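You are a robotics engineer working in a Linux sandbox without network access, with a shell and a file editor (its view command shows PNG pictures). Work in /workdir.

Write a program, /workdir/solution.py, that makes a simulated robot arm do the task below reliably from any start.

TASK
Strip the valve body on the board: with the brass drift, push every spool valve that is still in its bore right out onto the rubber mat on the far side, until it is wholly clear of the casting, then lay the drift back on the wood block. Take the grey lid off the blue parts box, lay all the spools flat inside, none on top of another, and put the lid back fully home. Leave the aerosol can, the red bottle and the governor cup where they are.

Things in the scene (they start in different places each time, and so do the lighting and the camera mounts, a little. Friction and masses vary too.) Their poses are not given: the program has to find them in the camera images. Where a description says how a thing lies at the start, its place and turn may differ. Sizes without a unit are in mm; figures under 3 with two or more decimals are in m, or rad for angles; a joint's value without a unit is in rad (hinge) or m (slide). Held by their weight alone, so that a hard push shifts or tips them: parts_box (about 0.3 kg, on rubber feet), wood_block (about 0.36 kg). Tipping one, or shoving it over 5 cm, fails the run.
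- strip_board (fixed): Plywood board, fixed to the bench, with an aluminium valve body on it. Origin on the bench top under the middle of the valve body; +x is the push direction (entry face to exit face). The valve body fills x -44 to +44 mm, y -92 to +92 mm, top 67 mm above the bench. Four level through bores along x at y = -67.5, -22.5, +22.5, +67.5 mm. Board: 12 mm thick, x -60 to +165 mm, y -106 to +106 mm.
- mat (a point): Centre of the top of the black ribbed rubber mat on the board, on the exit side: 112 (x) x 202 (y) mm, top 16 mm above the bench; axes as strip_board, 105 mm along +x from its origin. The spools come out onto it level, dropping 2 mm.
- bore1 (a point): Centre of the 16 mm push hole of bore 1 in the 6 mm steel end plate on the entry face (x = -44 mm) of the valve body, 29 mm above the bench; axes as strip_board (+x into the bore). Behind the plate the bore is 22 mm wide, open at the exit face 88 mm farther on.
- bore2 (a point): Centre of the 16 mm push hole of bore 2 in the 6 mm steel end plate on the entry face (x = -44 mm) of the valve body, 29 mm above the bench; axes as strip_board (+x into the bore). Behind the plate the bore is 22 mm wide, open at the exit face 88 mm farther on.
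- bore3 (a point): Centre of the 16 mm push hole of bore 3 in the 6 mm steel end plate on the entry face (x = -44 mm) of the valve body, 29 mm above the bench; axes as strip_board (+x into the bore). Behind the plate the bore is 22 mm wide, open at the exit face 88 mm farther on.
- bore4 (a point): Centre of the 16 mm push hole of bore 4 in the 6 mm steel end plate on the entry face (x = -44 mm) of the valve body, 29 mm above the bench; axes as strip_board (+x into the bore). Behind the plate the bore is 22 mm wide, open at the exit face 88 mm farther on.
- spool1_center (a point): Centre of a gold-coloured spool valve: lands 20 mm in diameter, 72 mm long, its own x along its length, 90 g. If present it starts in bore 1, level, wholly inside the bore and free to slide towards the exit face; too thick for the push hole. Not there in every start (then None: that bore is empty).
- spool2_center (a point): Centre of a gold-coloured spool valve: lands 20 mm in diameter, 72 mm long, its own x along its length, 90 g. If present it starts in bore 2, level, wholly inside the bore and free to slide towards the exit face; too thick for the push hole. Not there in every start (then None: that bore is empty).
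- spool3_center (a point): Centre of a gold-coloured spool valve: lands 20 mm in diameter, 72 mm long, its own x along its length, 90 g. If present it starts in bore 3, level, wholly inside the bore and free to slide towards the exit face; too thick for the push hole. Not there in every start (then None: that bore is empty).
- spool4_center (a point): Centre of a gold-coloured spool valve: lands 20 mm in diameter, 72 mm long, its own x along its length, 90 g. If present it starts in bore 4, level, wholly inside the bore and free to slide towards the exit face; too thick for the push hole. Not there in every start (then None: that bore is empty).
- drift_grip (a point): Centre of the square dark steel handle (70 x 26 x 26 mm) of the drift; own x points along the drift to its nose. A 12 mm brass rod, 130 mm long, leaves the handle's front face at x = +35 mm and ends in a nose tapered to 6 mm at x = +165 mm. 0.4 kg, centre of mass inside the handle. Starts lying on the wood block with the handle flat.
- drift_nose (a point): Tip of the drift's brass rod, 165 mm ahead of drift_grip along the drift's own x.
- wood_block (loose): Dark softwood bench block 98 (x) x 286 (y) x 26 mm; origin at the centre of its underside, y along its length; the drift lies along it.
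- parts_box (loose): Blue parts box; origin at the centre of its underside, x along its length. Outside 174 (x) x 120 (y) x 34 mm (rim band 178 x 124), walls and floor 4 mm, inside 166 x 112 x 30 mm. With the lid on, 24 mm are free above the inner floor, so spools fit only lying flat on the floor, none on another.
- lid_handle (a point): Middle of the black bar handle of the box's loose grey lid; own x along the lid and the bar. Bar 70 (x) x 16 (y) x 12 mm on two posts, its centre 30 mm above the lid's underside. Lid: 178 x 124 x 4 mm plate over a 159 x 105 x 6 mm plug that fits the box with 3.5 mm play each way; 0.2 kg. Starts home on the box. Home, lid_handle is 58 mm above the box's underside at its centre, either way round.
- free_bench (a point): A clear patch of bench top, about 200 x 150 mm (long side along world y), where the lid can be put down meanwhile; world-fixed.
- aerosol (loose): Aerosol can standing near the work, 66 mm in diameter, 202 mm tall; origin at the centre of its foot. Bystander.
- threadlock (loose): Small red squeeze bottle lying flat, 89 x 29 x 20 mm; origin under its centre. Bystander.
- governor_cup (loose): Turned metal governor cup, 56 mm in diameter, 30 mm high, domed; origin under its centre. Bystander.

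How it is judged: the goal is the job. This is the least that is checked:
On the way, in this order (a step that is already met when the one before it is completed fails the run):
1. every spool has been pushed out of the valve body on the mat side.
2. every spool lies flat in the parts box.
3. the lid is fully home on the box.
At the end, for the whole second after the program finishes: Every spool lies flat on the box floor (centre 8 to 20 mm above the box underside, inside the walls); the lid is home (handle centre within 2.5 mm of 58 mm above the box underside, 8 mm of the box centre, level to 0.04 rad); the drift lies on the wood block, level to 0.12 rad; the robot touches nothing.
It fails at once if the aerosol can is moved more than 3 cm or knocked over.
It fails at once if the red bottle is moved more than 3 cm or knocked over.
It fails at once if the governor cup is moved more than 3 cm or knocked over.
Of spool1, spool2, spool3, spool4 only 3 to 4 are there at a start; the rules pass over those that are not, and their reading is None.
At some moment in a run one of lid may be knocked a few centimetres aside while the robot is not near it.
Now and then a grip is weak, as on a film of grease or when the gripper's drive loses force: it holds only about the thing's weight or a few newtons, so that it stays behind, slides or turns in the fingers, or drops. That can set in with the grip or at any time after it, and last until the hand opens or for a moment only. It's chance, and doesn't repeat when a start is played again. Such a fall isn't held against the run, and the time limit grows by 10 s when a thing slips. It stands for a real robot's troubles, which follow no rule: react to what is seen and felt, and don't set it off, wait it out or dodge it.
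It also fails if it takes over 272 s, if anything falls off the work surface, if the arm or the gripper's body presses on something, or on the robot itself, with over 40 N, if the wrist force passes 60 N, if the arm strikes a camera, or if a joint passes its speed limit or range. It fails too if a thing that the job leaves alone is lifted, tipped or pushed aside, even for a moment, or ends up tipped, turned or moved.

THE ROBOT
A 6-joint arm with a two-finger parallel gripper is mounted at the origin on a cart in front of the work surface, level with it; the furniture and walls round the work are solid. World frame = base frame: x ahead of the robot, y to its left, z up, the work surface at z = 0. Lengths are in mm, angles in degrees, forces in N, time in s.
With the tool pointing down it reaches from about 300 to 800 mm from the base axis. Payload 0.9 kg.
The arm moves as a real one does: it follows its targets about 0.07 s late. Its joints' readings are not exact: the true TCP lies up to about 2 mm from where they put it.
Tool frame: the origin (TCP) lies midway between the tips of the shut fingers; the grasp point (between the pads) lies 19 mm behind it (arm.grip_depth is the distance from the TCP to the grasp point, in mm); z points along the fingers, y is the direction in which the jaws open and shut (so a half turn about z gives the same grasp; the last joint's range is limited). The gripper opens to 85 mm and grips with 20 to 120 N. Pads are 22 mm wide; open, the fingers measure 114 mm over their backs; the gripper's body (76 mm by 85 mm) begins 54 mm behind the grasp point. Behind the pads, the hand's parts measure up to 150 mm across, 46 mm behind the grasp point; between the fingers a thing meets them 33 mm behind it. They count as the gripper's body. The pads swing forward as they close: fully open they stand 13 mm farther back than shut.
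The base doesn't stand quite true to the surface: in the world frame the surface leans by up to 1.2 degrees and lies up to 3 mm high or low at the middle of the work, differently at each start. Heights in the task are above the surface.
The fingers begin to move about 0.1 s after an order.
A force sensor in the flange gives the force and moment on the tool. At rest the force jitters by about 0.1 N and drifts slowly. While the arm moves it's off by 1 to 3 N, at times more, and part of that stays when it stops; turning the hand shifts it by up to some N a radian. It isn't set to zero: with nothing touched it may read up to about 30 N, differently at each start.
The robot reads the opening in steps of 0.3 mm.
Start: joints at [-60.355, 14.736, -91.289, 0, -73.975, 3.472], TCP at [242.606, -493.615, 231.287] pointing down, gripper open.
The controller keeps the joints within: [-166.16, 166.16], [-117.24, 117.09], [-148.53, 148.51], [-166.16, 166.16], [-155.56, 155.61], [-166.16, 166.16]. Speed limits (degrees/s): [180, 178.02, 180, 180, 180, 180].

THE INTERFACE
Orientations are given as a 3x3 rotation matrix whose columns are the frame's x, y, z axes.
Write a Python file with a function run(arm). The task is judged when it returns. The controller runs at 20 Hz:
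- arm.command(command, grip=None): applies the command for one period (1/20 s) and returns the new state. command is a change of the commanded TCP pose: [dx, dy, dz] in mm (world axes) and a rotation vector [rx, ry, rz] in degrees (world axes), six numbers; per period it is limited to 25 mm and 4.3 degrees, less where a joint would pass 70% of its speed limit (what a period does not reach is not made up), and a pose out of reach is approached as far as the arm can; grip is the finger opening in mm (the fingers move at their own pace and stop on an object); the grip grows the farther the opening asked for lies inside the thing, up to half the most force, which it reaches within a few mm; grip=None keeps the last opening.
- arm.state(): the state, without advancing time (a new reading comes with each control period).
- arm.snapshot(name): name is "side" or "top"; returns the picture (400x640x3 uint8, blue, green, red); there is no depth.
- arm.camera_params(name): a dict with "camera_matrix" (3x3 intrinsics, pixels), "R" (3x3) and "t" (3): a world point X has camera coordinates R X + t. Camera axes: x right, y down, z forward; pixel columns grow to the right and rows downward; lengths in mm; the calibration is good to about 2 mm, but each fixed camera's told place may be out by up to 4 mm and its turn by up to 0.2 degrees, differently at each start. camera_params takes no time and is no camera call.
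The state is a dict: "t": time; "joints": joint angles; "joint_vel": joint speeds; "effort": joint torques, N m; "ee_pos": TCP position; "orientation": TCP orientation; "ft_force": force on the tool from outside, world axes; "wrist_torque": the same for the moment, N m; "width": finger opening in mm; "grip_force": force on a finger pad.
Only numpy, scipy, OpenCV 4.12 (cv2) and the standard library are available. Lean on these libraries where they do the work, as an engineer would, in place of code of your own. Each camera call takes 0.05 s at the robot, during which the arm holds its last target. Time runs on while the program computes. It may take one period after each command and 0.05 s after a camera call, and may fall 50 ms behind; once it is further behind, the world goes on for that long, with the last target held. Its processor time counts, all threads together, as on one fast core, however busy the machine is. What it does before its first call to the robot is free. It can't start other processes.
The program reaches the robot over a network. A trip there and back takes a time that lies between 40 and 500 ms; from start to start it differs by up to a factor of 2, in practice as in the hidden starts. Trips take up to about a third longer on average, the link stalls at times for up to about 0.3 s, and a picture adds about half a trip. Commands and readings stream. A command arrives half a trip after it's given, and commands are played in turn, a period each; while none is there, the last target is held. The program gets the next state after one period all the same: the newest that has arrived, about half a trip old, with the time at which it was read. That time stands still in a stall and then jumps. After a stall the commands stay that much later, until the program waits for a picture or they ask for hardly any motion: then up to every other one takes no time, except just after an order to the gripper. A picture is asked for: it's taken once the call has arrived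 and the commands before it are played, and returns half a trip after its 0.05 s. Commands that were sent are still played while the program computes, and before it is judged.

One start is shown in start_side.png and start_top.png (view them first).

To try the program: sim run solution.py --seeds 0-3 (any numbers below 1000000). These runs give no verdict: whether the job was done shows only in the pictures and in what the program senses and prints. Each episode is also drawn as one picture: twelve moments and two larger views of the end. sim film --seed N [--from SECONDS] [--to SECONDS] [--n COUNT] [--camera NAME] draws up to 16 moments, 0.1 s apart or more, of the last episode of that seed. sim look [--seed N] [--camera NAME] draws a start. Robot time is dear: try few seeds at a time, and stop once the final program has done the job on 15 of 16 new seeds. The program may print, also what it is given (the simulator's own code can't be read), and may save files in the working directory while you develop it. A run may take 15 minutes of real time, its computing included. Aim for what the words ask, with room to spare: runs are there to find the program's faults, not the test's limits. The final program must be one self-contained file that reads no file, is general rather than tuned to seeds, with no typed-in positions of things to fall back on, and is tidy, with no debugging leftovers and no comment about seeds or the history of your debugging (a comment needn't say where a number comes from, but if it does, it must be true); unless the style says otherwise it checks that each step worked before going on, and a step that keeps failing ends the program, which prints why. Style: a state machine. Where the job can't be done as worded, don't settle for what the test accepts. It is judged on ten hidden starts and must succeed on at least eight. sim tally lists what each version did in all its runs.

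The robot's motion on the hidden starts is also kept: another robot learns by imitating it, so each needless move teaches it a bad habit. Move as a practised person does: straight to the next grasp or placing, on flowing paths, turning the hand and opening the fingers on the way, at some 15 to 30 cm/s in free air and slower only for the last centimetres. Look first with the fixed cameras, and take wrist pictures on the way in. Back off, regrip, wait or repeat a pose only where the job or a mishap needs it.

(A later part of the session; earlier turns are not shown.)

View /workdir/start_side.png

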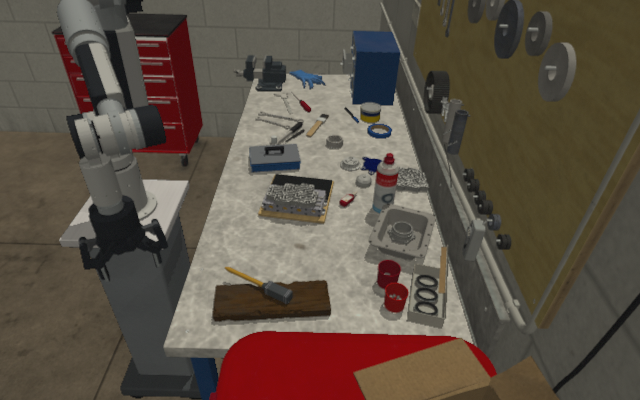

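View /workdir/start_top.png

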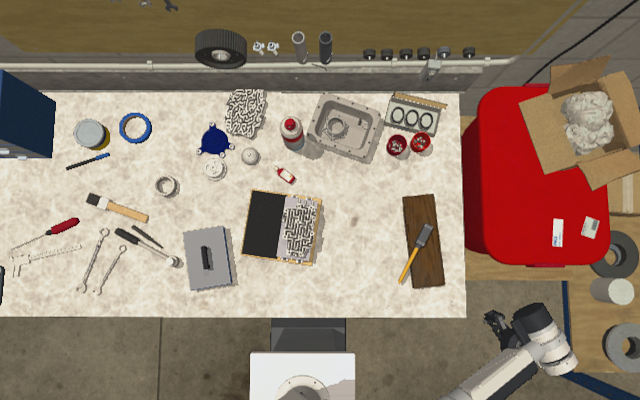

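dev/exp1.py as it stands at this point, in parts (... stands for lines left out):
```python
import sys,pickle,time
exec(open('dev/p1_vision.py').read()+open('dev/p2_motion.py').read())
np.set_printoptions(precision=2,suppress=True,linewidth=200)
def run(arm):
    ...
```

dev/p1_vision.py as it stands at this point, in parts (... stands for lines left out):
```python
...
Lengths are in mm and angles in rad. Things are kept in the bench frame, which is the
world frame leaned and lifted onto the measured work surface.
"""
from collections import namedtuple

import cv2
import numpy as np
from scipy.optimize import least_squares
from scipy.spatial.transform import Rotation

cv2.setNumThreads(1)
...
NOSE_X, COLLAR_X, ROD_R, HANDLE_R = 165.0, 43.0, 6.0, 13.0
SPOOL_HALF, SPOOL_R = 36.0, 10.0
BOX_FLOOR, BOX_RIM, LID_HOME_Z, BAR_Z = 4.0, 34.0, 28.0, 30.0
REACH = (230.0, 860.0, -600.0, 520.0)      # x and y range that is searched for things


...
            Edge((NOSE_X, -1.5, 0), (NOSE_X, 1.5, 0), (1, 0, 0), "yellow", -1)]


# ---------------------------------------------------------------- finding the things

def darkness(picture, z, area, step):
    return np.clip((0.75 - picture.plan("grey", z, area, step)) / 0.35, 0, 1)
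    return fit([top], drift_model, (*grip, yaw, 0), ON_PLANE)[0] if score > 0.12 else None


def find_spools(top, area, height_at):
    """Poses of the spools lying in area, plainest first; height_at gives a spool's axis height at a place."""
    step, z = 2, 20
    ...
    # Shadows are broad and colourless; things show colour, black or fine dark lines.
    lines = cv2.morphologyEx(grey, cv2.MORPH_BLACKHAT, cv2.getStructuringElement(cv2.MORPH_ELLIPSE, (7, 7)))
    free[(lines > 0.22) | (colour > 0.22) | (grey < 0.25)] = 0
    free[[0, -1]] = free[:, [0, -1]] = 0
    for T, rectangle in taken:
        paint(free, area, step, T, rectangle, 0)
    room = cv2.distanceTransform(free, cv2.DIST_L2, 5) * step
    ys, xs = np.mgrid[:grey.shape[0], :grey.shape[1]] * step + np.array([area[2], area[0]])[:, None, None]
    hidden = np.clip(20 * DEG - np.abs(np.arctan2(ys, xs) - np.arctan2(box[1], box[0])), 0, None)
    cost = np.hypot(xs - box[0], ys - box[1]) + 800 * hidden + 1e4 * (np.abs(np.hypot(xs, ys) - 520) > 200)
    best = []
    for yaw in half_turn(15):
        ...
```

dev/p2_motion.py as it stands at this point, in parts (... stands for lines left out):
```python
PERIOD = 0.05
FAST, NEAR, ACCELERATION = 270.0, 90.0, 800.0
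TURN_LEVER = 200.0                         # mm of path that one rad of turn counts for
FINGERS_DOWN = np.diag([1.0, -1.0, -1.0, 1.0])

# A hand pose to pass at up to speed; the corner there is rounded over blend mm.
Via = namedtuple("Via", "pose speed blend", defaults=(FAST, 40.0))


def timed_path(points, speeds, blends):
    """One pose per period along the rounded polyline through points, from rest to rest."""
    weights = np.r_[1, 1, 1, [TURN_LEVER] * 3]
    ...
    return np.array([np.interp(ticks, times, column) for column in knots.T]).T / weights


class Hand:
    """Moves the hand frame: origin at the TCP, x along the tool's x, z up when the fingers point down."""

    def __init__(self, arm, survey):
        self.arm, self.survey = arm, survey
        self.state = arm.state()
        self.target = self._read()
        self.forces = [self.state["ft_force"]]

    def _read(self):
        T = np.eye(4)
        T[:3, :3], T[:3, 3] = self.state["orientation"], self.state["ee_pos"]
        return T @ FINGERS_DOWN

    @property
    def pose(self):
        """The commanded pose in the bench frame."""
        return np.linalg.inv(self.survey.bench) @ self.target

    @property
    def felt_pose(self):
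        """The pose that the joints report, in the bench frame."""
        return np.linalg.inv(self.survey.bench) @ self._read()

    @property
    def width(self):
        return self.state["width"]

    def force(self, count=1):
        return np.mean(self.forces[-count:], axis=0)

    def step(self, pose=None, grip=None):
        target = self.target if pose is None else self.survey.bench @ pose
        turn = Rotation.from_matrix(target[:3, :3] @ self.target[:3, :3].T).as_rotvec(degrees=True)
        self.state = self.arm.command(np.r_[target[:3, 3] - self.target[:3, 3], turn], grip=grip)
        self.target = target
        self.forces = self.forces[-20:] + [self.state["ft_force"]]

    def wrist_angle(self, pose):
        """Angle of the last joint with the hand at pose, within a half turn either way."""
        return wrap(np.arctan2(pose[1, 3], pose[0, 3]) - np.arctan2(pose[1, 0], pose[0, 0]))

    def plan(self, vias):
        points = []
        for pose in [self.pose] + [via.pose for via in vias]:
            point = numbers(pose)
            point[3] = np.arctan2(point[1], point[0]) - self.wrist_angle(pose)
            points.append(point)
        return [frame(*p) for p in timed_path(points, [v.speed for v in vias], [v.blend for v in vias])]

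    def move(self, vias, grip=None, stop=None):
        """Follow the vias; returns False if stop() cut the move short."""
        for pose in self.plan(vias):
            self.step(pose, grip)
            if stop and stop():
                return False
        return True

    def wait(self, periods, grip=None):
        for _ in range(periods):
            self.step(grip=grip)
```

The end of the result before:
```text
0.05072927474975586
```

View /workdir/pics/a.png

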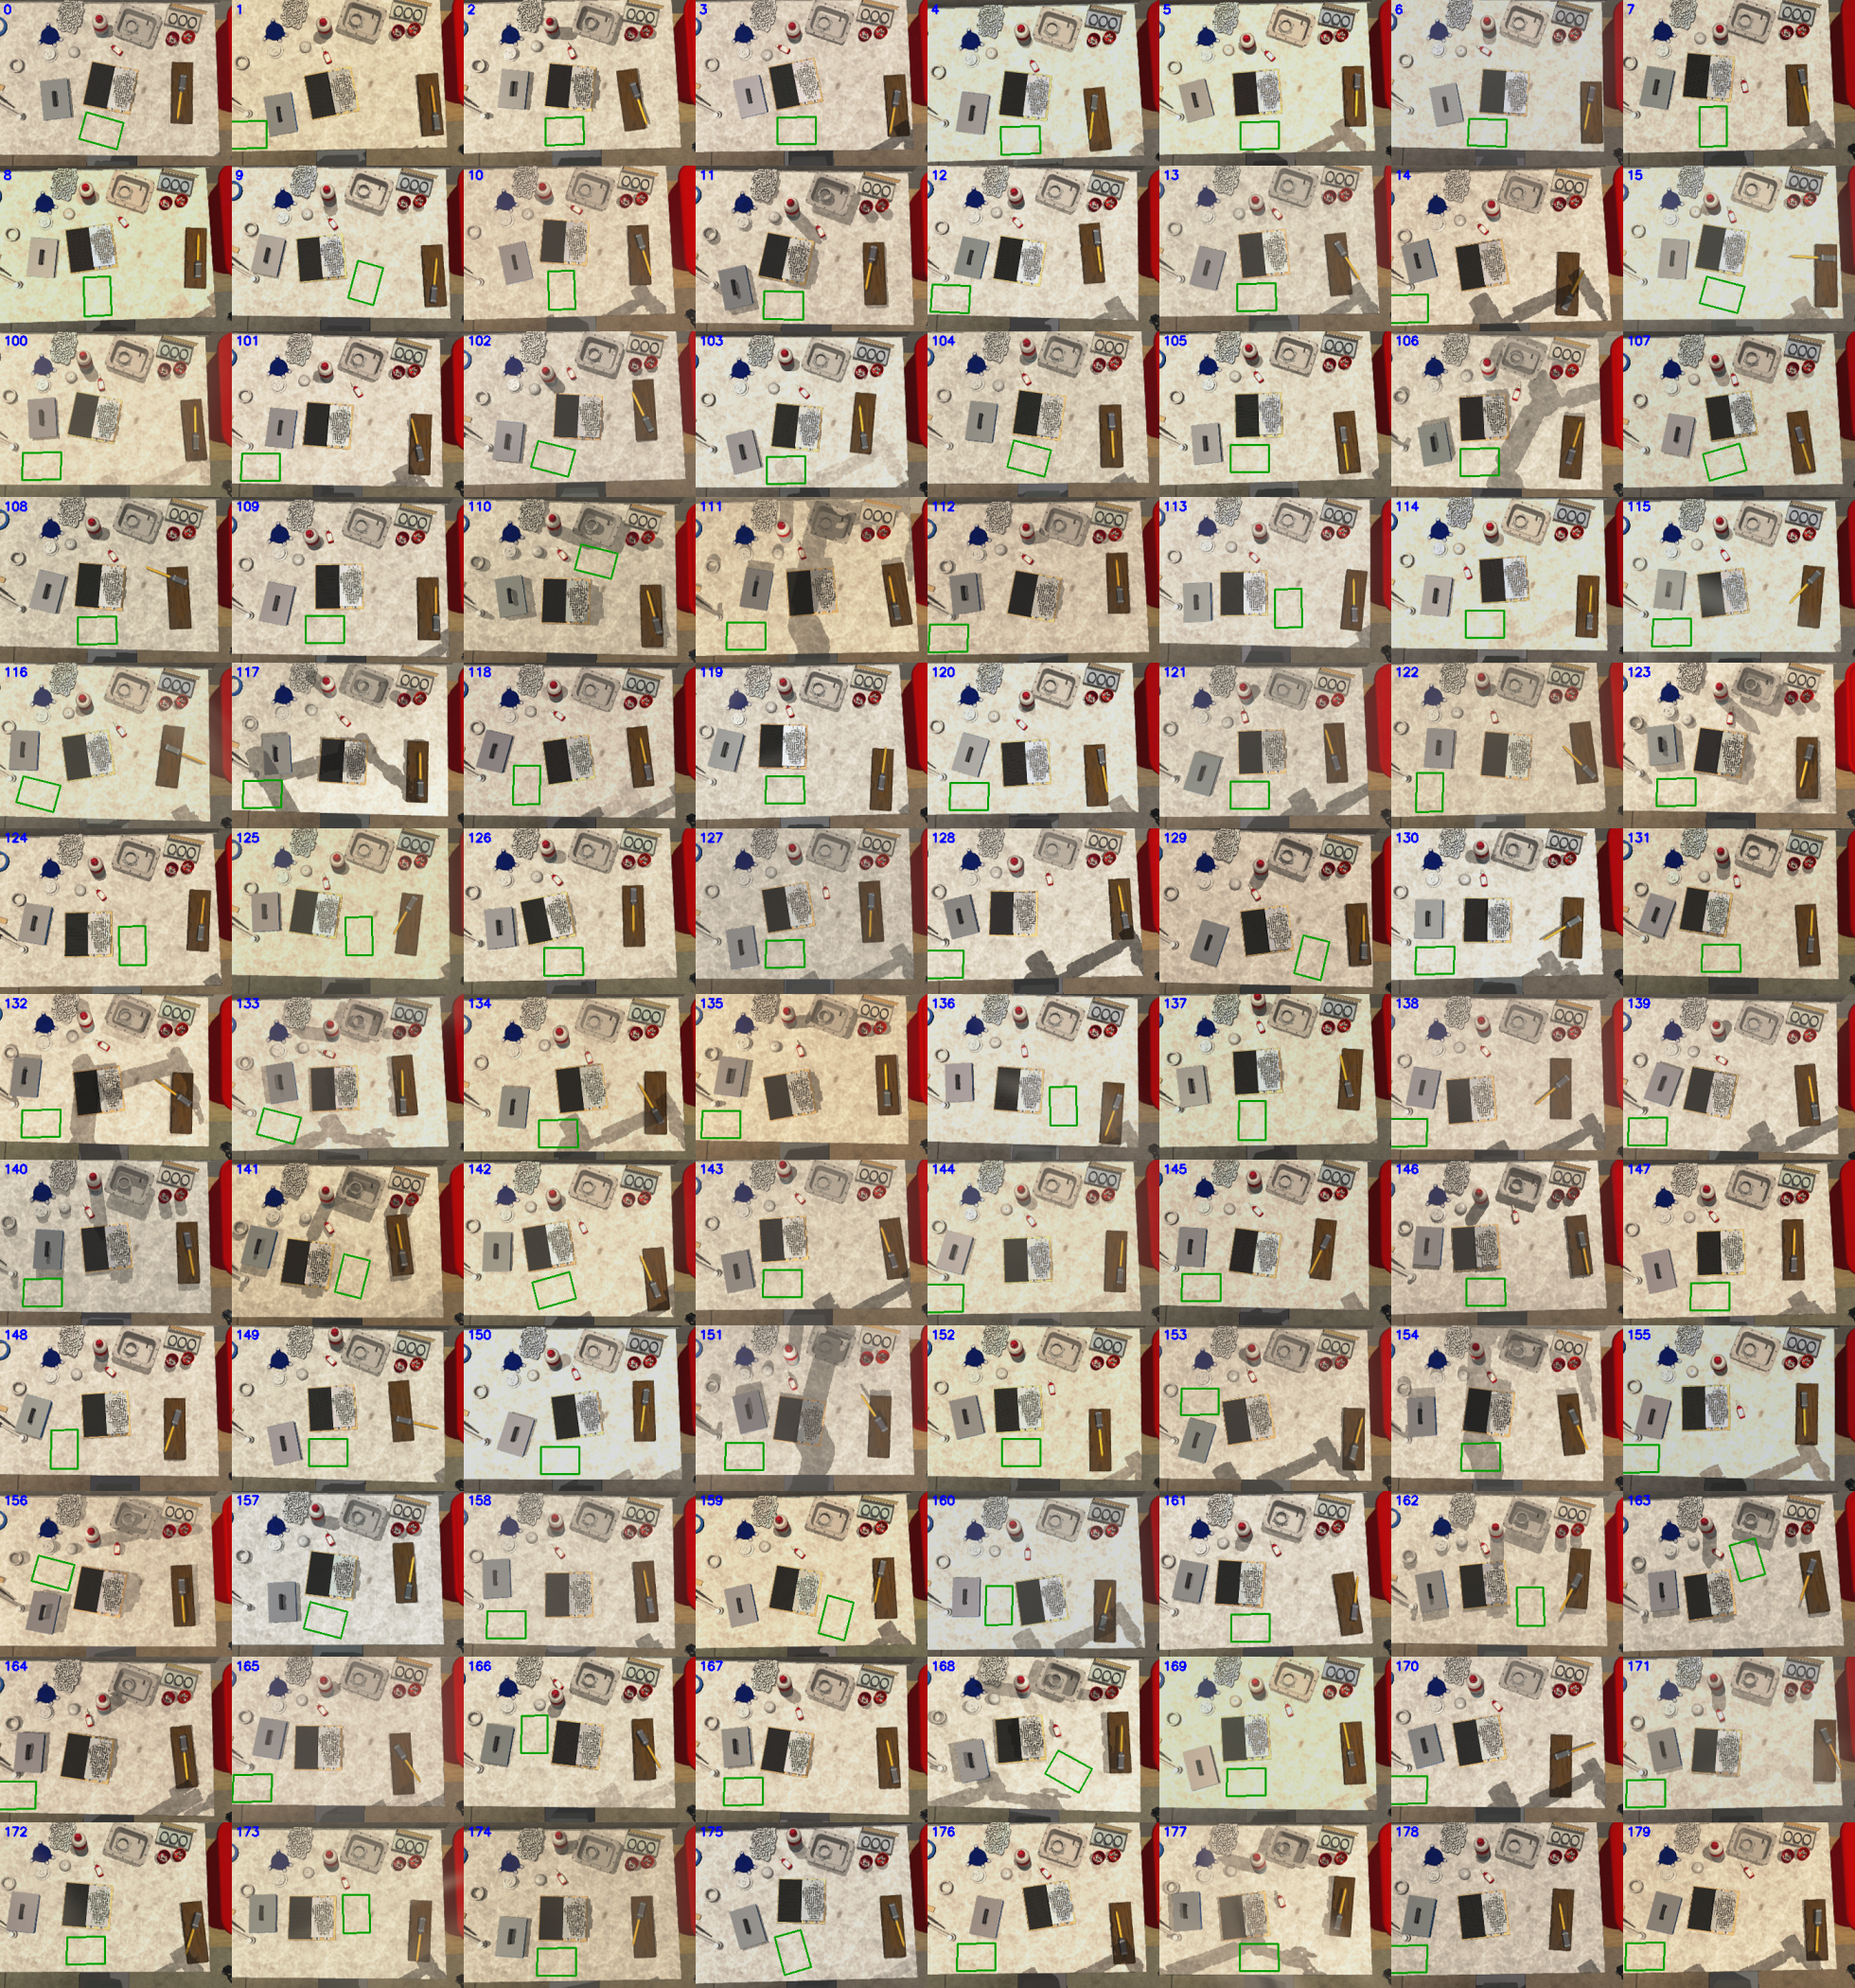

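```bash
cd /workdir; python3 - <<'E'
s=open('dev/p1_vision.py').read()
s=s.replace("REACH = (230.0, 860.0, -600.0, 520.0)","REACH = (230.0, 860.0, -600.0, 580.0)")
s=s.replace('''    free[[0, -1]] =''','''    free[cv2.dilate(top.plan("red", 0, area, step), np.ones((19, 19), np.uint8)) > 0.25] = 0
    free[[0, -1]] =''')
s=s.replace("1e4 * (np.abs(np.hypot(xs, ys) - 520) > 200)","1e4 * (np.abs(np.hypot(xs, ys) - 440) > 120)")
open('dev/p1_vision.py','w').write(s)

s=open('dev/p2_motion.py').read()
s=s[:s.index('class Hand')]+'''class Hand:
    """Moves the hand frame: origin at the TCP, x along the tool's x, z up when the fingers point down."""

    WRIST_RANGE = 155 * DEG

    def __init__(self, arm, survey):
        self.arm, self.survey = arm, survey
        self.state = arm.state()
        self.target = self.start = self._read()
        self.forces = deque([self.state["ft_force"]], maxlen=12)
        self.torques = deque([self.state["wrist_torque"]], maxlen=12)
        self.held_width = None
        self.offset, self.offset_spread = np.zeros(2), 9 * np.eye(2)

    def _read(self):
        T = np.eye(4)
        T[:3, :3], T[:3, 3] = self.state["orientation"], self.state["ee_pos"]
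        return T @ FINGERS_DOWN

    def from_world(self, T):
        return frame(*self.offset) @ np.linalg.inv(self.survey.bench) @ T

    @property
    def pose(self):
        """The commanded pose."""
        return self.from_world(self.target)

    @property
    def felt_pose(self):
        """The pose that the joints report."""
        return self.from_world(self._read())

    @property
    def dropped(self):
        return self.held_width is not None and abs(self.state["width"] - self.held_width) > 3

    def force(self, count=1):
        return np.mean(list(self.forces)[-count:], axis=0)

    def torque(self, count=1):
        return np.mean(list(self.torques)[-count:], axis=0)

    def register(self, before, after, surprise):
        """Kalman update of the offset between where the joints and the cameras put the hand.

        A thing gripped at pose before was seen surprise mm away from pose after. Across the
        jaws it is centred in the hand; along them it keeps the error made in gripping it.
        """
        H = np.array([after[:2, 1], after[:2, 0] - before[:2, 0]])
        spread = self.offset_spread + np.eye(2)
        gain = spread @ H.T @ np.linalg.inv(H @ spread @ H.T + np.diag([0.1, 2.0]))
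        self.offset = self.offset + gain @ np.array([after[:2, 1] @ surprise[:2], after[:2, 0] @ surprise[:2]])
        self.offset_spread = spread - gain @ H @ spread

    def step(self, pose=None, grip=None):
        target = self.target if pose is None else self.survey.bench @ frame(*-self.offset) @ pose
        turn = Rotation.from_matrix(target[:3, :3] @ self.target[:3, :3].T).as_rotvec(degrees=True)
        self.state = self.arm.command(np.r_[target[:3, 3] - self.target[:3, 3], turn], grip=grip)
        self.target = target
        self.forces.append(self.state["ft_force"])
        self.torques.append(self.state["wrist_torque"])

    def wait_for(self, condition, periods):
        for _ in range(periods):
            if condition():
                return True
            self.step()
        return condition()

    @staticmethod
    def wrist_angle(pose):
        """Angle of the last joint with the hand at pose."""
        return wrap(np.arctan2(pose[1, 3], pose[0, 3]) - np.arctan2(pose[1, 0], pose[0, 0]))

    def turning(self, poses):
        """How far the last joint turns through the poses; far more if one is beyond its range."""
        angles = np.array([self.wrist_angle(p) for p in [self.pose, *poses]])
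        return np.abs(np.diff(angles)).sum() + 100 * np.clip(np.abs(angles[1:]) - self.WRIST_RANGE, 0, None).sum()

    def choose_hold(self, hold, *places):
        """The hold (hand pose in a thing's frame) or its half turn, whichever turns the wrist less."""
        return min((hold, hold @ HALF_TURN), key=lambda h: self.turning([place @ h for place in places]))

    def plan(self, vias):
        points = []
        for pose in [self.pose] + [via.pose for via in vias]:
            point = numbers(pose)
            point[3] = np.arctan2(point[1], point[0]) - self.wrist_angle(pose)
            points.append(point)
        return [frame(*p) for p in timed_path(points, [v.speed for v in vias], [v.blend for v in vias])]

    def arc(self, goal, height):
        """Vias that rise to height, cross over and stop short of goal, where the slow part begins."""
        here = self.pose
        vias = [Via(at_height(here, height), FAST, 45)] if here[2, 3] < height - 3 else []
        return vias + [Via(at_height(goal, max(height, goal[2, 3] + 25)), FAST, 45), Via(lifted(goal, 12), 170, 4)]

    def move(self, vias, grip=None):
        """Follow the vias. Returns False if the held thing is dropped on the way."""
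        for pose in self.plan(vias):
            self.step(pose, grip)
            if self.dropped:
                return False
        return True

    def lower(self, vias, start, depth, grip=None):
        """Follow the vias to start, then feel down by up to depth. Returns the pose of the touch, or None.

        The target never leads the reported height by much, so a late reading can't build up force.
        """
        top = start[2, 3]
        path = deque(self.plan(vias + [Via(start, NEAR, 1), Via(lifted(start, -depth), FEEL)]))
        base, patience = None, 14
        while patience and not self.dropped:
            felt = self.felt_pose
            if base is None and np.linalg.norm(felt[:3, 3] - start[:3, 3]) < 4:
                base = self.force(2)[2]
            if base is not None and self.force()[2] - base > TOUCH:
                return felt
            arriving = path and np.linalg.norm(path[0][:2, 3] - start[:2, 3]) < 0.5
            if not path or (arriving and path[0][2, 3] < min(felt[2, 3], top) - LEAD):
                if not path and felt[2, 3] < top - depth + 0.7:
                    break
                patience -= 1
                self.step()
            else:
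                patience = 14
                self.step(path.popleft(), grip)
        return None if patience else self.felt_pose

    def close(self, size):
        self.step(grip=size - 10)

    def gripped(self, size):
        """Wait for the fingers to stop; True if they press on a thing of that size."""
        def firm():
            return abs(self.state["width"] - size + 1) < 3 and self.state["grip_force"] > 25

        self.held_width = self.state["width"] if self.wait_for(firm, 16) else None
        return self.held_width is not None

    def open(self, width):
        self.held_width = None
        self.step(grip=width)

    def opened(self, width):
        return self.wait_for(lambda: self.state["width"] > width - 4, 16)
'''
s=s.replace("FINGERS_DOWN =","FEEL, LEAD, TOUCH = 14.0, 3.5, 4.0          # feeling for a surface: mm/s, mm ahead of the reading, N\nHALF_TURN = frame(yaw=np.pi)\nFINGERS_DOWN =")
s=s.replace("def timed_path",'''def lifted(T, dz):
    return frame(z=dz) @ T


def at_height(T, z):
    return lifted(T, z - T[2, 3])


def setback(width):
    """How far the fingertips stand behind the TCP at this opening: they swing on 57 mm links."""
    return 57 * (0.995 - np.sqrt(1 - (width / 114 - 0.1) ** 2))


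def timed_path''')
open('dev/p2_motion.py','w').write(s)
E
sed -i 's/from collections import namedtuple/from collections import Counter, deque, namedtuple/' dev/p1_vision.py
cat > dev/p3_job.py <<'E'


# ---------------------------------------------------------------- the job

BOARD_RECT, BODY_RECT, MAT_RECT = (-60, 165, -106, 106), (-44, 44, -92, 92), (44, 165, -106, 106)
BLOCK_RECT, BOX_RECT, INSIDE_RECT = (-49, 49, -143, 143), (-89, 89, -62, 62), (-83, 83, -56, 56)

# Where the hand grips each thing, in the thing's frame. The drift is held near its centre of mass.
DRIFT_HOLD, SPOOL_HOLD, LID_HOLD = frame(x=21, z=-9), frame(z=-6.5), frame(z=BAR_Z - 12)
DRIFT_OPENING, SPOOL_OPENING, LID_OPENING = 48.0, 32.0, 42.0
BAR_WIDTH = 16.0

# Places of the drift's nose along a bore.
VIEW_X, CLEAR_X, THROUGH_X, PLATE_X = -80.0, -56.0, -37.0, -41.0
MAX_TRIES = 4


class GiveUp(Exception):
    """The job can't go on; the message says why."""


def local(T, point):
    return apply(np.linalg.inv(T), np.r_[point[0], point[1], 0])


def within(T, rectangle, point, margin=0.0):
    x, y, _ = local(T, point)
    return rectangle[0] - margin < x < rectangle[1] + margin and rectangle[2] - margin < y < rectangle[3] + margin


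def axis_points(pose):
    """Points along a spool's axis, as far as its ends are from rounded."""
    return apply(frame(*pose), [(x, 0, 0) for x in np.linspace(-28, 28, 15)])[:, :2]


def spool_gap(points, spools):
    """Least distance from the points to the skin of any of the spools."""
    return min((cdist(points, axis_points(s)).min() - SPOOL_R for s in spools), default=np.inf)


def finger_points(T, opening):
    return apply(T, [(x, s * (opening / 2 + 9), 0) for x in (-11, 0, 11) for s in (1, -1)])[:, :2]


class Job:
    """State machine: each state is a method that does one step, checks it and returns the next state."""

    def __init__(self, arm):
        self.arm = arm
        self.cameras = {name: Camera(arm.camera_params(name)) for name in ("top", "side")}
        self.survey = Survey(self.cameras)
        self.hand = Hand(arm, self.survey)
        self.whites = {}
        self.mishaps = Counter()
        self.board = self.block = self.box = None       # 4x4 poses
        self.drift = self.lid = self.parking = None
        self.bottle = None
        self.full_bores, self.spool_count = [], 0
        self.loose, self.boxed = [], []                 # spools outside and inside the box
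        self.hold = None                                # hand pose in the frame of the held thing
        self.gripped_at = None                          # where the held thing was seen before it was gripped
        self.parked_at = None                           # where the lid was let go, until it has been seen there
        self.give = np.zeros(2)                         # sideways and upward yield of the drift in the bores
        self.in_bore = None
        self.drift_true = False

    def run(self):
        state = self.look_round
        while state is not None:
            state = state()

    # ------------------------------------------------------------ helpers

    def mishap(self, what):
        print(f"{self.hand.state['t']:.1f} s: {what}")
        self.mishaps[what] += 1
        if self.mishaps[what] >= MAX_TRIES:
            raise GiveUp(f"{what}, {MAX_TRIES} times")

    def picture(self, name):
        picture = Picture(self.cameras[name], self.arm.snapshot(name), self.whites.get(name))
        self.whites[name] = picture.white
        self.hand.state = self.arm.state()
        return picture

    def adopt_survey(self):
        self.board, self.block, self.drift, self.lid = (frame(*self.survey.poses[name])
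                                                        for name in ("board", "block", "drift", "lid"))
        self.box = at_height(self.lid, 0)

    def support(self, x, y):
        """Height of what a small thing at this place lies on."""
        for T, rectangle, top in ((self.box, BOX_RECT, BOX_FLOOR), (self.board, MAT_RECT, MAT_TOP),
                                  (self.board, BODY_RECT, BODY_TOP), (self.board, BOARD_RECT, BOARD_TOP),
                                  (self.block, BLOCK_RECT, BLOCK_TOP)):
            if within(T, rectangle, (x, y)):
                return top
        if self.lid is not None and within(self.lid, BOX_RECT, (x, y)):
            return self.lid[2, 3] + 10
        return 0.0

    def headroom(self, goal, radius):
        """Height to pass over on the way to goal with a thing of this radius."""
        way = np.linspace(self.hand.pose[:2, 3], goal[:2, 3], 30)
        if any(within(self.board, BODY_RECT, point, radius) for point in way):
            return BODY_TOP + 14
        if any(within(self.block, BLOCK_RECT, point, radius) for point in way):
            return BLOCK_TOP + 2 * HANDLE_R + 14
        return BOX_RIM + 16

    def spools_in(self, top, area):
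        """The spools in area, without the brass of the drift."""
        spools = find_spools(top, area, lambda x, y: self.support(x, y) + SPOOL_R)
        return [s for s in spools if self.drift is None or not within(self.drift, (30, 175, -12, 12), s)]

    def see_loose(self, top, area):
        self.loose = [s for s in self.spools_in(top, area) if not within(self.box, BOX_RECT, s)]

    def see_box(self, top):
        """Measure the open box and sort out the spools in it. Returns those that don't lie flat inside."""
        pose, traces = fit([top], box_model, numbers(self.box)[:5], ON_PLANE)
        if len(traces) < 4:
            pose = find_box(top, around(self.box[:2, 3], 170))
        if pose is not None:
            self.box = frame(*pose)
        self.boxed, astray = [], []
        for spool in self.spools_in(top, around(self.box[:2, 3], 130)):
            if not within(self.box, BOX_RECT, spool):
                continue
            ends = apply(frame(*spool), [(x, y, 0) for x in (-SPOOL_HALF, SPOOL_HALF) for y in (-6, 6)])
            if not all(within(self.box, INSIDE_RECT, end, 3) for end in ends):
                astray.append(np.r_[top.camera.slide(spool, BOX_RIM), spool[3:]])
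            else:
                self.boxed.append(spool)
        for spool in list(self.boxed):
            others = [s for s in self.boxed if s is not spool]
            if spool_gap(axis_points(spool), others) < 4:
                self.boxed = others
                astray.append(np.r_[top.camera.slide(spool, BOX_FLOOR + 2.7 * SPOOL_R), spool[3:]])
        return astray

    def see_lid(self, top, area):
        """Find the lid, on the bench or on the box."""
        pose = find_lid(top, 14, area)
        if pose is None:
            return False
        on_box = top.camera.slide(pose[:3] + (0, 0, BAR_Z), LID_HOME_Z + BAR_Z)
        z = 0.0
        if within(self.box, BOX_RECT, on_box, 20):
            z = LID_HOME_Z if np.hypot(*local(self.box, on_box)[:2]) < 6 else BOX_RIM
        centre = top.camera.slide(pose[:3] + (0, 0, BAR_Z), z + BAR_Z)
        pose, _ = fit([top], shut_lid_model if z else lid_model, (*centre[:2], z, pose[3], 0), ON_PLANE, (2.0,))
        self.lid = frame(*pose)
        if self.parked_at is not None:
            surprise = self.lid[:2, 3] - self.parked_at[:2, 3]
            if np.linalg.norm(surprise) < 8 and abs(wrap(pose[3] - numbers(self.parked_at)[3], np.pi)) < 1.5 * DEG:
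                self.hand.register(self.gripped_at, self.parked_at, surprise)
            self.parked_at = None
        return True

    @property
    def lid_on_box(self):
        return self.lid[2, 3] > 1

    @property
    def drift_on_block(self):
        level = abs(self.drift[2, 0]) < 0.06 and abs(self.drift[2, 3] - BLOCK_TOP - HANDLE_R) < 6
        return level and all(within(self.block, BLOCK_RECT, apply(self.drift, (x, 0, 0))) for x in (0, 35))

    def let_go(self, opening):
        """Open the fingers, and use the pause for a picture."""
        self.hand.open(opening)
        top = self.picture("top")
        self.hand.opened(opening)
        return top

    # ------------------------------------------------------------ looking

    def look_round(self):
        top, side = self.picture("top"), self.picture("side")
        poses = {"board": find_board(top), "block": find_block(top), "lid": find_lid(top, LID_HOME_Z, REACH)}
        if poses["block"] is not None:
            poses["drift"] = find_drift(top, BLOCK_TOP + HANDLE_R, around(poses["block"], 260))
        for name, pose in poses.items():
            if pose is None:
                self.mishap(f"the {name} was not found")
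                return self.look_round
        models = {"board": board_model, "block": block_model, "lid": shut_lid_model, "drift": drift_model}
        self.survey.poses = poses
        for span in (4, 2):
            self.survey.traces = {name: trace([top, side], models[name], frame(*pose), span)
                                  for name, pose in self.survey.poses.items()}
            self.survey.solve()
        self.adopt_survey()

        # At most one bore is empty, and one in doubt gets pushed.
        gold = gold_in_bores(side, self.survey.poses["board"])
        empty = gold.argmin() if gold.min() < 0.3 * np.median(gold) else None
        self.full_bores = [y for i, y in enumerate(BORE_YS) if i != empty]
        self.spool_count = len(self.full_bores)
        self.bottle = find_bottle(top)
        self.parking = find_parking(top, [(self.board, BOARD_RECT), (self.block, BLOCK_RECT), (self.box, BOX_RECT)],
                                    self.survey.poses["lid"])
        if self.parking is None:
            raise GiveUp("there is no room on the bench for the lid")
        return self.take_drift

    def stand_back(self):
        """After a mishap: clear the view, find everything again and go on with what is left to do."""
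        hand = self.hand
        if hand.held_width is not None:
            hand.open(hand.held_width + 14)
            hand.opened(hand.state["width"] + 8)
        beside = hand.from_world(hand.start)
        beside = beside @ min((np.eye(4), HALF_TURN), key=lambda turn: hand.turning([beside @ turn]))
        hand.move([Via(lifted(hand.pose, 30), NEAR, 10), Via(at_height(hand.pose, max(150, hand.pose[2, 3] + 50))),
                   Via(beside)])
        top, side = self.picture("top"), self.picture("side")
        self.in_bore = self.parked_at = None
        block = find_block(top)
        if block is not None and np.linalg.norm(block[:2] - self.block[:2, 3]) > 4:
            self.block = frame(*block)
        self.drift = find_fallen_drift(top, side, self.board, self.support)
        if self.drift is None or not self.see_lid(top, REACH):
            self.mishap("the drift was not found" if self.drift is None else "the lid was not found")
            return self.stand_back
        astray = [] if self.lid_on_box else self.see_box(top)
        self.see_loose(top, REACH)
        self.loose += astray
        if self.full_bores or not self.drift_on_block:
            return self.take_drift
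        if self.loose:
            return self.take_lid if self.lid_on_box else self.take_spool
        if len(self.boxed) < min(self.spool_count, 3) or len(self.boxed) < self.spool_count:
            self.mishap("a spool was not found")
            return self.stand_back
        return None if self.lid_is_home(top, side) else self.take_lid

    # ------------------------------------------------------------ the drift

    def tilt(self, x, y, rise):
        """Nose-down tilt about the push hole that takes the handle over the block and the bottle.

        The nose is at x in the bore at y and the rod passes the hole rise mm above its centre.
        The tilt is limited to what the rod's play in the bore allows.
        """
        to_board = np.linalg.inv(self.board)
        block = apply(to_board @ self.block, np.mgrid[-49:50:7, -143:144:11, BLOCK_TOP:BLOCK_TOP + 1].reshape(3, -1).T)
        bottle = apply(to_board, self.bottle)
        points = np.r_[block[np.abs(block[:, 1] - y) < 35], bottle[np.abs(bottle[:, 1] - y) < 45]]
        points = points[(points[:, 0] > x - 232) & (points[:, 0] < -65)]
        need = np.max((points[:, 2] + 4.5 - (BORE_Z - HANDLE_R + rise)) / (PLATE_X - points[:, 0]), initial=0)
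        play = (4.6 + rise) / max(min(x - 14, EXIT_X) - PLATE_X, 1)
        return np.arctan(min(need, play, 0.12))

    def at_bore(self, x, y):
        """Hand pose that puts the drift's nose at x in the bore at y."""
        rise = 2.0 * np.clip((x - THROUGH_X) / 25, 0, 1) if self.tilt(x, y, 2.0) else 0.0
        hole = self.board @ frame(PLATE_X, y, BORE_Z + rise, 0, self.tilt(x, y, rise))
        return hole @ frame(x - PLATE_X - NOSE_X) @ self.hold

    def yielded(self, pose):
        return frame(*(self.board[:3, 1:3] @ self.give)) @ pose

    def drift_rest(self):
        """Pose for the drift along the middle of the block, whichever way round is handier."""
        rests = [self.block @ frame(0, 0, BLOCK_TOP + HANDLE_R, yaw) @ frame(-65) for yaw in (np.pi / 2, -np.pi / 2)]
        return min(rests, key=lambda T: 150 * self.hand.turning([T @ self.hold]) + np.linalg.norm(T[:2, 3]))

    def take_drift(self):
        hand = self.hand
        floor = self.support(*apply(self.drift, DRIFT_HOLD[:3, 3])[:2])
        self.drift_true = abs(self.drift[2, 0]) < 0.01 and abs(self.drift[2, 3] - HANDLE_R - floor) < 1
        self.hold = hand.choose_hold(DRIFT_HOLD, self.drift, self.board @ frame(-200))
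        goal = self.drift @ self.hold
        over = hand.arc(goal, goal[2, 3] + 55)
        if not self.drift_true:
            hand.move(over + [Via(goal, 40)], DRIFT_OPENING)
        else:
            # The fingertips feel for the surface under the drift, which fixes the heights of the whole bench.
            surface = floor - setback(DRIFT_OPENING)
            doubt = 4 if self.survey.touches else 7
            touch = hand.lower(over[:-1], at_height(goal, surface + doubt), 2 * doubt + 2, DRIFT_OPENING)
            if touch is None:
                self.mishap("the fingers felt nothing under the drift")
                return self.stand_back
            first = not self.survey.touches
            if first:
                self.survey.touches.append((hand.state["ee_pos"], surface))
            hand.move([Via(lifted(touch, goal[2, 3] - surface), 40)])
        hand.close(2 * HANDLE_R)
        if self.drift_true and first:
            self.survey.solve()
            self.adopt_survey()
        if not hand.gripped(2 * HANDLE_R):
            self.mishap("the drift was not gripped")
            self.let_go(DRIFT_OPENING)
            return self.stand_back
        self.gripped_at = self.drift
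        if self.drift_true:
            x = local(self.drift, hand.pose[:2, 3])[0]
            self.hold = frame(x - self.hold[0, 3]) @ self.hold
        self.give = np.zeros(2)
        for y in BORE_YS:
            if local(self.board, apply(self.drift, (NOSE_X, 0, 0)))[0] > ENTRY_X and \
                    abs(local(self.board, apply(self.drift, (NOSE_X, 0, 0)))[1] - y) < 12 and self.drift[2, 3] < 40:
                depth = local(self.board, apply(self.drift, (NOSE_X, 0, 0)))[0]
                hand.move([Via(self.drift @ frame(CLEAR_X - depth) @ self.hold, 50)])
                break
        return self.aim_drift if self.drift_true and self.full_bores else self.return_drift

    def aim_drift(self):
        """Carry the drift to the first bore and see where its nose really is."""
        hand = self.hand
        self.full_bores.sort(key=lambda y: y * np.sign(local(self.board, hand.pose[:2, 3])[1]), reverse=True)
        view = self.at_bore(VIEW_X, self.full_bores[0])
        if not hand.move(hand.arc(view, BODY_TOP + 8) + [Via(view, NEAR)]):
            self.mishap("the drift slipped")
            return self.stand_back
        hand.wait_for(lambda: np.linalg.norm(hand.felt_pose[:3, 3] - view[:3, 3]) < 6, 2)
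        top = self.picture("top")
        expected = hand.felt_pose @ np.linalg.inv(self.hold)
        pose, traces = fit([top], held_drift_model, numbers(expected)[:5], ON_PLANE, (3.5, 2.0))
        seen = frame(*pose)
        surprise = apply(seen, (130, 0, 0)) - apply(expected, (130, 0, 0))
        if len(traces) < 3 or np.linalg.norm(surprise) > 14 or abs(wrap(pose[3] - numbers(expected)[3])) > 2.5 * DEG:
            self.mishap("the drift has shifted in the fingers")
            self.drift_true = False
            return self.return_drift
        hand.register(self.gripped_at, expected, surprise)
        along = (np.linalg.inv(seen) @ hand.felt_pose)[0, 3]
        self.hold = frame(along - self.hold[0, 3]) @ self.hold
        return self.push_spool

    def way_out(self):
        """Vias that draw the drift out of the bore it is in."""
        if self.in_bore is None:
            return []
        now = self.nose(self.hand.pose)[0]
        return [Via(self.at_bore(x, self.in_bore), 130, 5) for x in (35, 10, -15, THROUGH_X) if x < now - 5] + \
               [Via(self.at_bore(CLEAR_X - 6, self.in_bore), 130, 12)]

    def nose(self, hand_pose):
        return apply(np.linalg.inv(self.board) @ hand_pose @ np.linalg.inv(self.hold), (NOSE_X, 0, 0))

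    def slide(self, vias, bore):
        """Follow the vias with the drift, giving way to the bore's walls. Returns what stopped it, if anything."""
        hand = self.hand
        hand.target = hand.target.copy()
        given = self.give.copy()
        start = hand.pose
        path = deque(hand.plan([via._replace(pose=self.yielded(via.pose)) for via in vias]))
        base, patience = hand.force(3), 20
        while path:
            felt, ahead = self.nose(hand.felt_pose), self.nose(path[0])
            entering = abs(ahead[1] - bore) < 8 and (abs(felt[1] - bore) > 8 or felt[0] < THROUGH_X)
            force = self.board[:3, :3].T @ (hand.force() - base)
            if felt[0] < ENTRY_X - 4:
                base = hand.force(4)
            elif abs(felt[1] - bore) < 8:
                if force[0] < -11 or not patience:
                    return "blocked"
                self.give = np.clip(self.give + 0.03 * (force[1:] - np.clip(force[1:], -3, 3)), -4, 4)
            reached = felt[0] if abs(felt[1] - bore) < 8 else -np.inf
            if entering and ahead[0] > max(reached, ENTRY_X - 5) + 11 and patience:
                patience -= 1
                hand.step()
            else:
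                hand.step(frame(*(self.board[:3, 1:3] @ (self.give - given))) @ path.popleft())
            if hand.dropped:
                return "dropped"
        return None

    def push_spool(self):
        hand, bore = self.hand, self.full_bores[0]
        end = 52.0 if self.tilt(52, bore, 2.0) > 2 * DEG else 60.0
        vias = self.way_out()
        if self.in_bore is not None:
            vias.append(Via(self.at_bore(CLEAR_X - 6, bore), 170, 12))
        vias += [Via(self.at_bore(ENTRY_X - 6, bore), 70, 2), Via(self.at_bore(THROUGH_X + 9, bore), 32, 3)]
        vias += [Via(self.at_bore(x, bore), 85, 5) for x in (-10, 12, 35, end)]
        self.in_bore = bore
        trouble = self.slide(vias, bore)
        for _ in range(3):
            if trouble:
                break
            top = self.picture("top")
            spools = self.spools_in(top, around(apply(self.board, (105, bore, 0)), 90))
            rears = [x - SPOOL_HALF for x, y, _ in (local(self.board, s) for s in spools) if abs(y - bore) < 20]
            if rears and rears[0] > EXIT_X + 3:
                self.full_bores.remove(bore)
                return self.push_spool if self.full_bores else self.return_drift
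            if not rears or end > 75:
                trouble = "short"
            else:
                extra = min(EXIT_X + 10 - rears[0], 20)
                end += extra
                trouble = self.slide([Via(self.at_bore(end, bore), 40)], bore)
        if trouble == "dropped":
            self.mishap("the drift slipped")
            return self.stand_back
        self.mishap("the drift was blocked" if trouble == "blocked" else "the spool did not come out")
        self.drift_true = False
        return self.return_drift

    def return_drift(self):
        hand = self.hand
        goal = self.drift_rest() @ self.hold
        vias = [via._replace(pose=self.yielded(via.pose)) for via in self.way_out()]
        self.in_bore = None
        last = vias[-1].pose if vias else hand.pose
        height = BODY_TOP + (8 if self.drift_true else 30)
        vias += [Via(at_height(last, height), 200, 30), Via(at_height(goal, height))]
        if self.drift_true:
            hand.lower(vias, lifted(goal, 2.5), 3.5)
        else:
            hand.lower(vias, lifted(goal, 22), 24)
        if hand.dropped:
            self.mishap("the drift slipped")
            return self.stand_back
        self.drift = at_height(hand.pose @ np.linalg.inv(self.hold), BLOCK_TOP + HANDLE_R)
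        top = self.let_go(LID_OPENING)
        if self.full_bores or not self.drift_true or len(self.boxed) == self.spool_count:
            return self.stand_back
        if not self.see_lid(top, around(self.box[:2, 3], 200)):
            self.mishap("the lid was not found")
            return self.stand_back
        return self.take_lid

    # ------------------------------------------------------------ the lid

    def lid_place(self, place):
        """place, or its half turn if the wrist then turns less."""
        return min((place, place @ HALF_TURN), key=lambda T: self.hand.turning([T @ self.hold]))

    def take_lid(self):
        hand = self.hand
        closing = len(self.boxed) == self.spool_count and not self.loose
        self.hold = hand.choose_hold(LID_HOLD, self.lid)
        goal = self.lid @ self.hold
        height = max(self.headroom(goal, 40), goal[2, 3] + 38)
        hand.move(hand.arc(goal, height) + [Via(goal, NEAR)], LID_OPENING)
        hand.close(BAR_WIDTH)
        top = self.picture("top")
        if not hand.gripped(BAR_WIDTH):
            self.mishap("the lid was not gripped")
            self.let_go(LID_OPENING)
            return self.stand_back
        self.gripped_at = self.lid
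        if not closing:
            drift = find_drift(top, BLOCK_TOP + HANDLE_R, around(self.drift[:2, 3], 200))
            self.drift = self.drift if drift is None else frame(*drift)
            if drift is None or not self.drift_on_block:
                self.mishap("the drift is not on the block")
                return self.stand_back
            return self.park_lid
        if not self.lid_on_box and (self.see_box(top) or len(self.boxed) != self.spool_count):
            self.mishap("the spools do not all lie flat in the box")
            return self.stand_back
        return self.close_box

    def park_lid(self):
        hand = self.hand
        place = self.lid_place(frame(*self.parking))
        goal = place @ self.hold
        vias = hand.arc(goal, self.headroom(goal, 115) + LID_HOLD[2, 3])[:-1]
        hand.lower(vias, lifted(goal, 3), 4.5 if self.lid[2, 3] == LID_HOME_Z else 11)
        if hand.dropped:
            self.mishap("the lid slipped")
            return self.stand_back
        self.lid = self.parked_at = place
        top = self.let_go(SPOOL_OPENING)
        self.loose = self.see_box(top) + [s for s in self.spools_in(top, around(apply(self.board, (105, 0, 0)), 160))
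                                          if not within(self.box, BOX_RECT, s)]
        return self.take_spool if self.loose else self.stand_back

    def close_box(self):
        hand = self.hand
        goal = self.lid_place(lifted(self.box, LID_HOME_Z)) @ self.hold
        vias = hand.arc(goal, self.headroom(goal, 115) + LID_HOLD[2, 3])[:-1]
        for _ in range(6):
            touch = hand.lower(vias, lifted(goal, 8.5), 13)
            if hand.dropped:
                self.mishap("the lid slipped")
                return self.stand_back
            if touch is None or touch[2, 3] < goal[2, 3] + 2.5:
                break
            # The plug has landed on the rim: the moment shows on which side, so move away from it.
            pressed = hand.torque()
            hand.move([Via(lifted(goal, 10), 40)])
            hand.wait_for(lambda: hand.felt_pose[2, 3] > goal[2, 3] + 9, 10)
            moment = goal[:3, :3].T @ (pressed - hand.torque())
            side = np.array([-moment[1] / 80, moment[0] / 52, 0])
            goal = goal @ frame(*(-2.5 * side / max(np.abs(side).max(), 1e-6)))
            vias = []
        self.let_go(SPOOL_OPENING)
        hand.move([Via(lifted(hand.pose, 80), 200)])
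        if self.lid_is_home(None, self.picture("side")):
            return None
        self.mishap("the lid is not home")
        return self.stand_back

    def lid_is_home(self, top, side):
        pictures = [side] if top is None else [top, side]
        home = lifted(self.box, LID_HOME_Z)
        pose, traces = fit(pictures, shut_lid_model, numbers(home)[:5], ON_PLANE, (3.0, 1.5))
        x, y, _ = local(home, pose)
        print("lid", x, y, wrap(pose[3] - numbers(home)[3]) / DEG, len(traces), misfit(traces, frame(*pose)))
        return len(traces) >= 3 and abs(x) < 6 and abs(y) < 7

    # ------------------------------------------------------------ the spools

    def take_spool(self):
        hand = self.hand

        def cost(spool):
            gap = spool_gap(finger_points(frame(*spool), SPOOL_OPENING), [s for s in self.loose if s is not spool])
            return np.linalg.norm(spool[:2] - hand.pose[:2, 3]) - 100 * min(gap, 3) - 20 * spool[2]

        spool = min(self.loose, key=cost)
        self.loose = [s for s in self.loose if s is not spool]
        self.hold = hand.choose_hold(SPOOL_HOLD, frame(*spool))
        goal = frame(*spool) @ self.hold
        vias = hand.arc(goal, max(self.headroom(goal, 25), goal[2, 3] + 35))
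        if within(self.board, MAT_RECT, spool):
            hand.move(vias + [Via(goal, 60)], SPOOL_OPENING)
        else:
            touch = hand.lower(vias[:-1], lifted(goal, 16), 16, SPOOL_OPENING)
            if touch is not None:
                hand.move([Via(lifted(touch, 1.5), 40)])
        hand.close(2 * SPOOL_R)
        if not within(self.box, BOX_RECT, spool, 30):
            self.loose += self.see_box(self.picture("top"))
        if not hand.gripped(2 * SPOOL_R):
            self.mishap("a spool was not gripped")
            self.let_go(SPOOL_OPENING)
            return self.stand_back
        return self.box_spool

    def free_slot(self):
        """The first place in the box with room for a spool and the fingers, or else the roomiest."""
        slots = [frame(x, y, BOX_FLOOR + SPOOL_R, np.pi / 2) for y in (0, 14, -14) for x in np.arange(54, -55, -2)]
        slots += [frame(x, y, BOX_FLOOR + SPOOL_R) for x in (42, -42, 20, -20, 0) for y in (-28, -14, 0, 14, 28)]
        far = self.box if self.box[0, 0] > 0 else self.box @ HALF_TURN
        slots = [far @ slot for slot in slots]

        def room(slot):
            body = spool_gap(axis_points(numbers(slot)[:5]), self.boxed) - SPOOL_R
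            return min(body, spool_gap(finger_points(slot, 26), self.boxed), 2.5)

        return max(slots, key=room)

    def box_spool(self):
        hand = self.hand
        slot = self.lid_place(self.free_slot())
        goal = slot @ self.hold
        hand.lower(hand.arc(goal, self.headroom(goal, 38) + 3)[:-1], lifted(goal, 3), 3)
        if hand.dropped:
            self.mishap("a spool slipped")
            return self.stand_back
        self.boxed.append(numbers(slot)[:5])
        top = self.let_go(26)
        astray = [s for s in self.loose if not within(self.board, MAT_RECT, s)]
        self.see_loose(top, around(apply(self.board, (105, 0, 0)), 125))
        self.loose = [s for s in self.loose if within(self.board, MAT_RECT, s)] + astray
        if self.loose:
            if self.parked_at is not None:
                self.see_lid(top, around(self.lid[:2, 3], 170))
            return self.take_spool
        if len(self.boxed) == self.spool_count and self.see_lid(top, around(self.lid[:2, 3], 170)):
            return self.take_lid
        self.mishap("a spool or the lid is not where it was left")
        return self.stand_back


def run(arm):
    try:
        Job(arm).run()
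        print("Done: the spools are boxed, the lid is home and the drift is on its block.")
    except GiveUp as reason:
        print(f"Stopped: {reason}.")
E
python3 - <<'E'
s=open('/workdir/dev/p1_vision.py').read()
s=s.replace("from scipy.spatial.transform","from scipy.spatial.distance import cdist\nfrom scipy.spatial.transform")
s=s.replace('''# ---------------------------------------------------------------- finding the things
''','''def held_drift_model(eye):
    """The front of the rod, which the arm doesn't hide."""
    start, end = (NOSE_X - 75, 0, 0), (NOSE_X - 20, 0, 0)
    return [Edge(start, end, (0, s, 0), "yellow", -1, ROD_R) for s in (1, -1)] + drift_model(eye)[3:]


# ---------------------------------------------------------------- finding the things
''')
s=s.replace('''def find_spools(''','''def find_box(top, area):
    """The open box."""
    step = 4
    blue = np.clip(top.plan("blue", BOX_RIM / 2, area, step) / 0.15, 0, 1)
    x, y, yaw, score = search([(blue, ring(89, 62, -12, -2, 1) + ring(89, 62, 4, 12, -1))], area, step, half_turn(4))
    return fit([top], box_model, (x, y, 0, yaw, 0), ON_PLANE)[0] if score > 0.4 else None


def find_fallen_drift(top, side, board, support):
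    pose = find_drift(top, 26, REACH)
    if pose is None:
        return None
    z = support(*pose[:2]) + HANDLE_R
    return frame(*fit([top], drift_model, (*top.camera.slide(pose, z), pose[3], 0), ON_PLANE)[0])


def find_spools(''')
open('/workdir/dev/p1_vision.py','w').write(s)
E
cat dev/p1_vision.py dev/p2_motion.py dev/p3_job.py > solution.py
cat > dev/rec.py <<'E'
import pickle,traceback,time
exec(open('/workdir/solution.py').read())
_run=run
class Rec:
    def __init__(s,arm): s.a=arm; s.rows=[]; s.shots=[]; s.grip_depth=arm.grip_depth; s.job=None; s.tag=''
    def state(s): return s.a.state()
    def camera_params(s,n): return s.a.camera_params(n)
    def snapshot(s,n):
        im=s.a.snapshot(n); s.shots.append((s.a.state()['t'],s.tag,n,im,s.a.state())); return im
    def command(s,c,grip=None):
        st=s.a.command(c,grip=grip); s.rows.append((s.tag,np.array(c),grip,st)); return st
def run(arm):
    r=Rec(arm); job=Job(r); marks=[]
    np.set_printoptions(precision=1,suppress=True,linewidth=200)
    if 'HOOK' in globals(): HOOK(job,r)
    try:
        state=job.look_round; line=[]
        while state is not None:
            r.tag=state.__name__; line.append('%s@%.1f'%(r.tag,job.hand.state['t']))
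            marks.append((len(r.rows),r.tag,{k:pickle.loads(pickle.dumps(v)) for k,v in vars(job).items() if k not in('arm','hand','survey','cameras')},job.survey.bench.copy(),job.hand.offset.copy(),job.survey.errors.copy()))
            state=state()
        print('DONE')
    except Exception: print(traceback.format_exc()[-900:])
    print(' '.join(line)); print('offset',job.hand.offset,'give',job.give)
    key=int(abs(arm.camera_params('top')['t'][1])*1000)
    print('key',key)
    pickle.dump(dict(rows=r.rows,shots=r.shots,marks=marks,p={n:arm.camera_params(n) for n in('top','side')}),open('/workdir/data/run_%d.pkl'%key,'wb'))
E
cat > dev/go.sh <<'E'
#!/bin/bash
cd /workdir; sim run ${2:-dev/rec.py} --seeds $1 | tee dev/last.log
python3 - <<'P'
import re,os
t=open('/workdir/dev/last.log').read()
for blk in re.split(r'(?=^seed \d+:)',t,flags=re.M):
    m=re.match(r'seed (\d+):',blk); k=re.search(r'key (\d+)',blk)
    if m and k and os.path.exists(f'/workdir/data/run_{k[1]}.pkl'): os.replace(f'/workdir/data/run_{k[1]}.pkl',f'/workdir/data/r{m[1]}.pkl')
P
E
chmod +x dev/go.sh; dev/go.sh 1
```

```text
seed 1: ran (49.38 s, 2.12 s of it while the program computed)
  peaks (forces smoothed over 0.04 s; joint_speed as a share of its limit): {'wrist_N': 52.32, 'joint_speed': 0.26}
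  printed:
    42.6 s: the lid was not gripped
    lid -2.134183805896896 -1.4741673910780264 -0.3216412750446548 3 [-0.1 -0.1 -0.   0.   1.   0.9]
    DONE
    look_round@0.0 take_drift@0.2 aim_drift@3.8 push_spool@6.3 push_spool@8.7 push_spool@12.0 return_drift@15.4 take_lid@20.0 park_lid@23.7 take_spool@26.4 box_spool@28.9 take_spool@31.5 box_spool@33.4 take_spool@36.0 box_spool@38.0 take_lid@39.9 stand_back@43.0
    offset [-4.1 -1.4] give [0. 0.]
    key 576572
seed 1 drawn, picture: /workdir/pics/film_21_1.png
1 run
```

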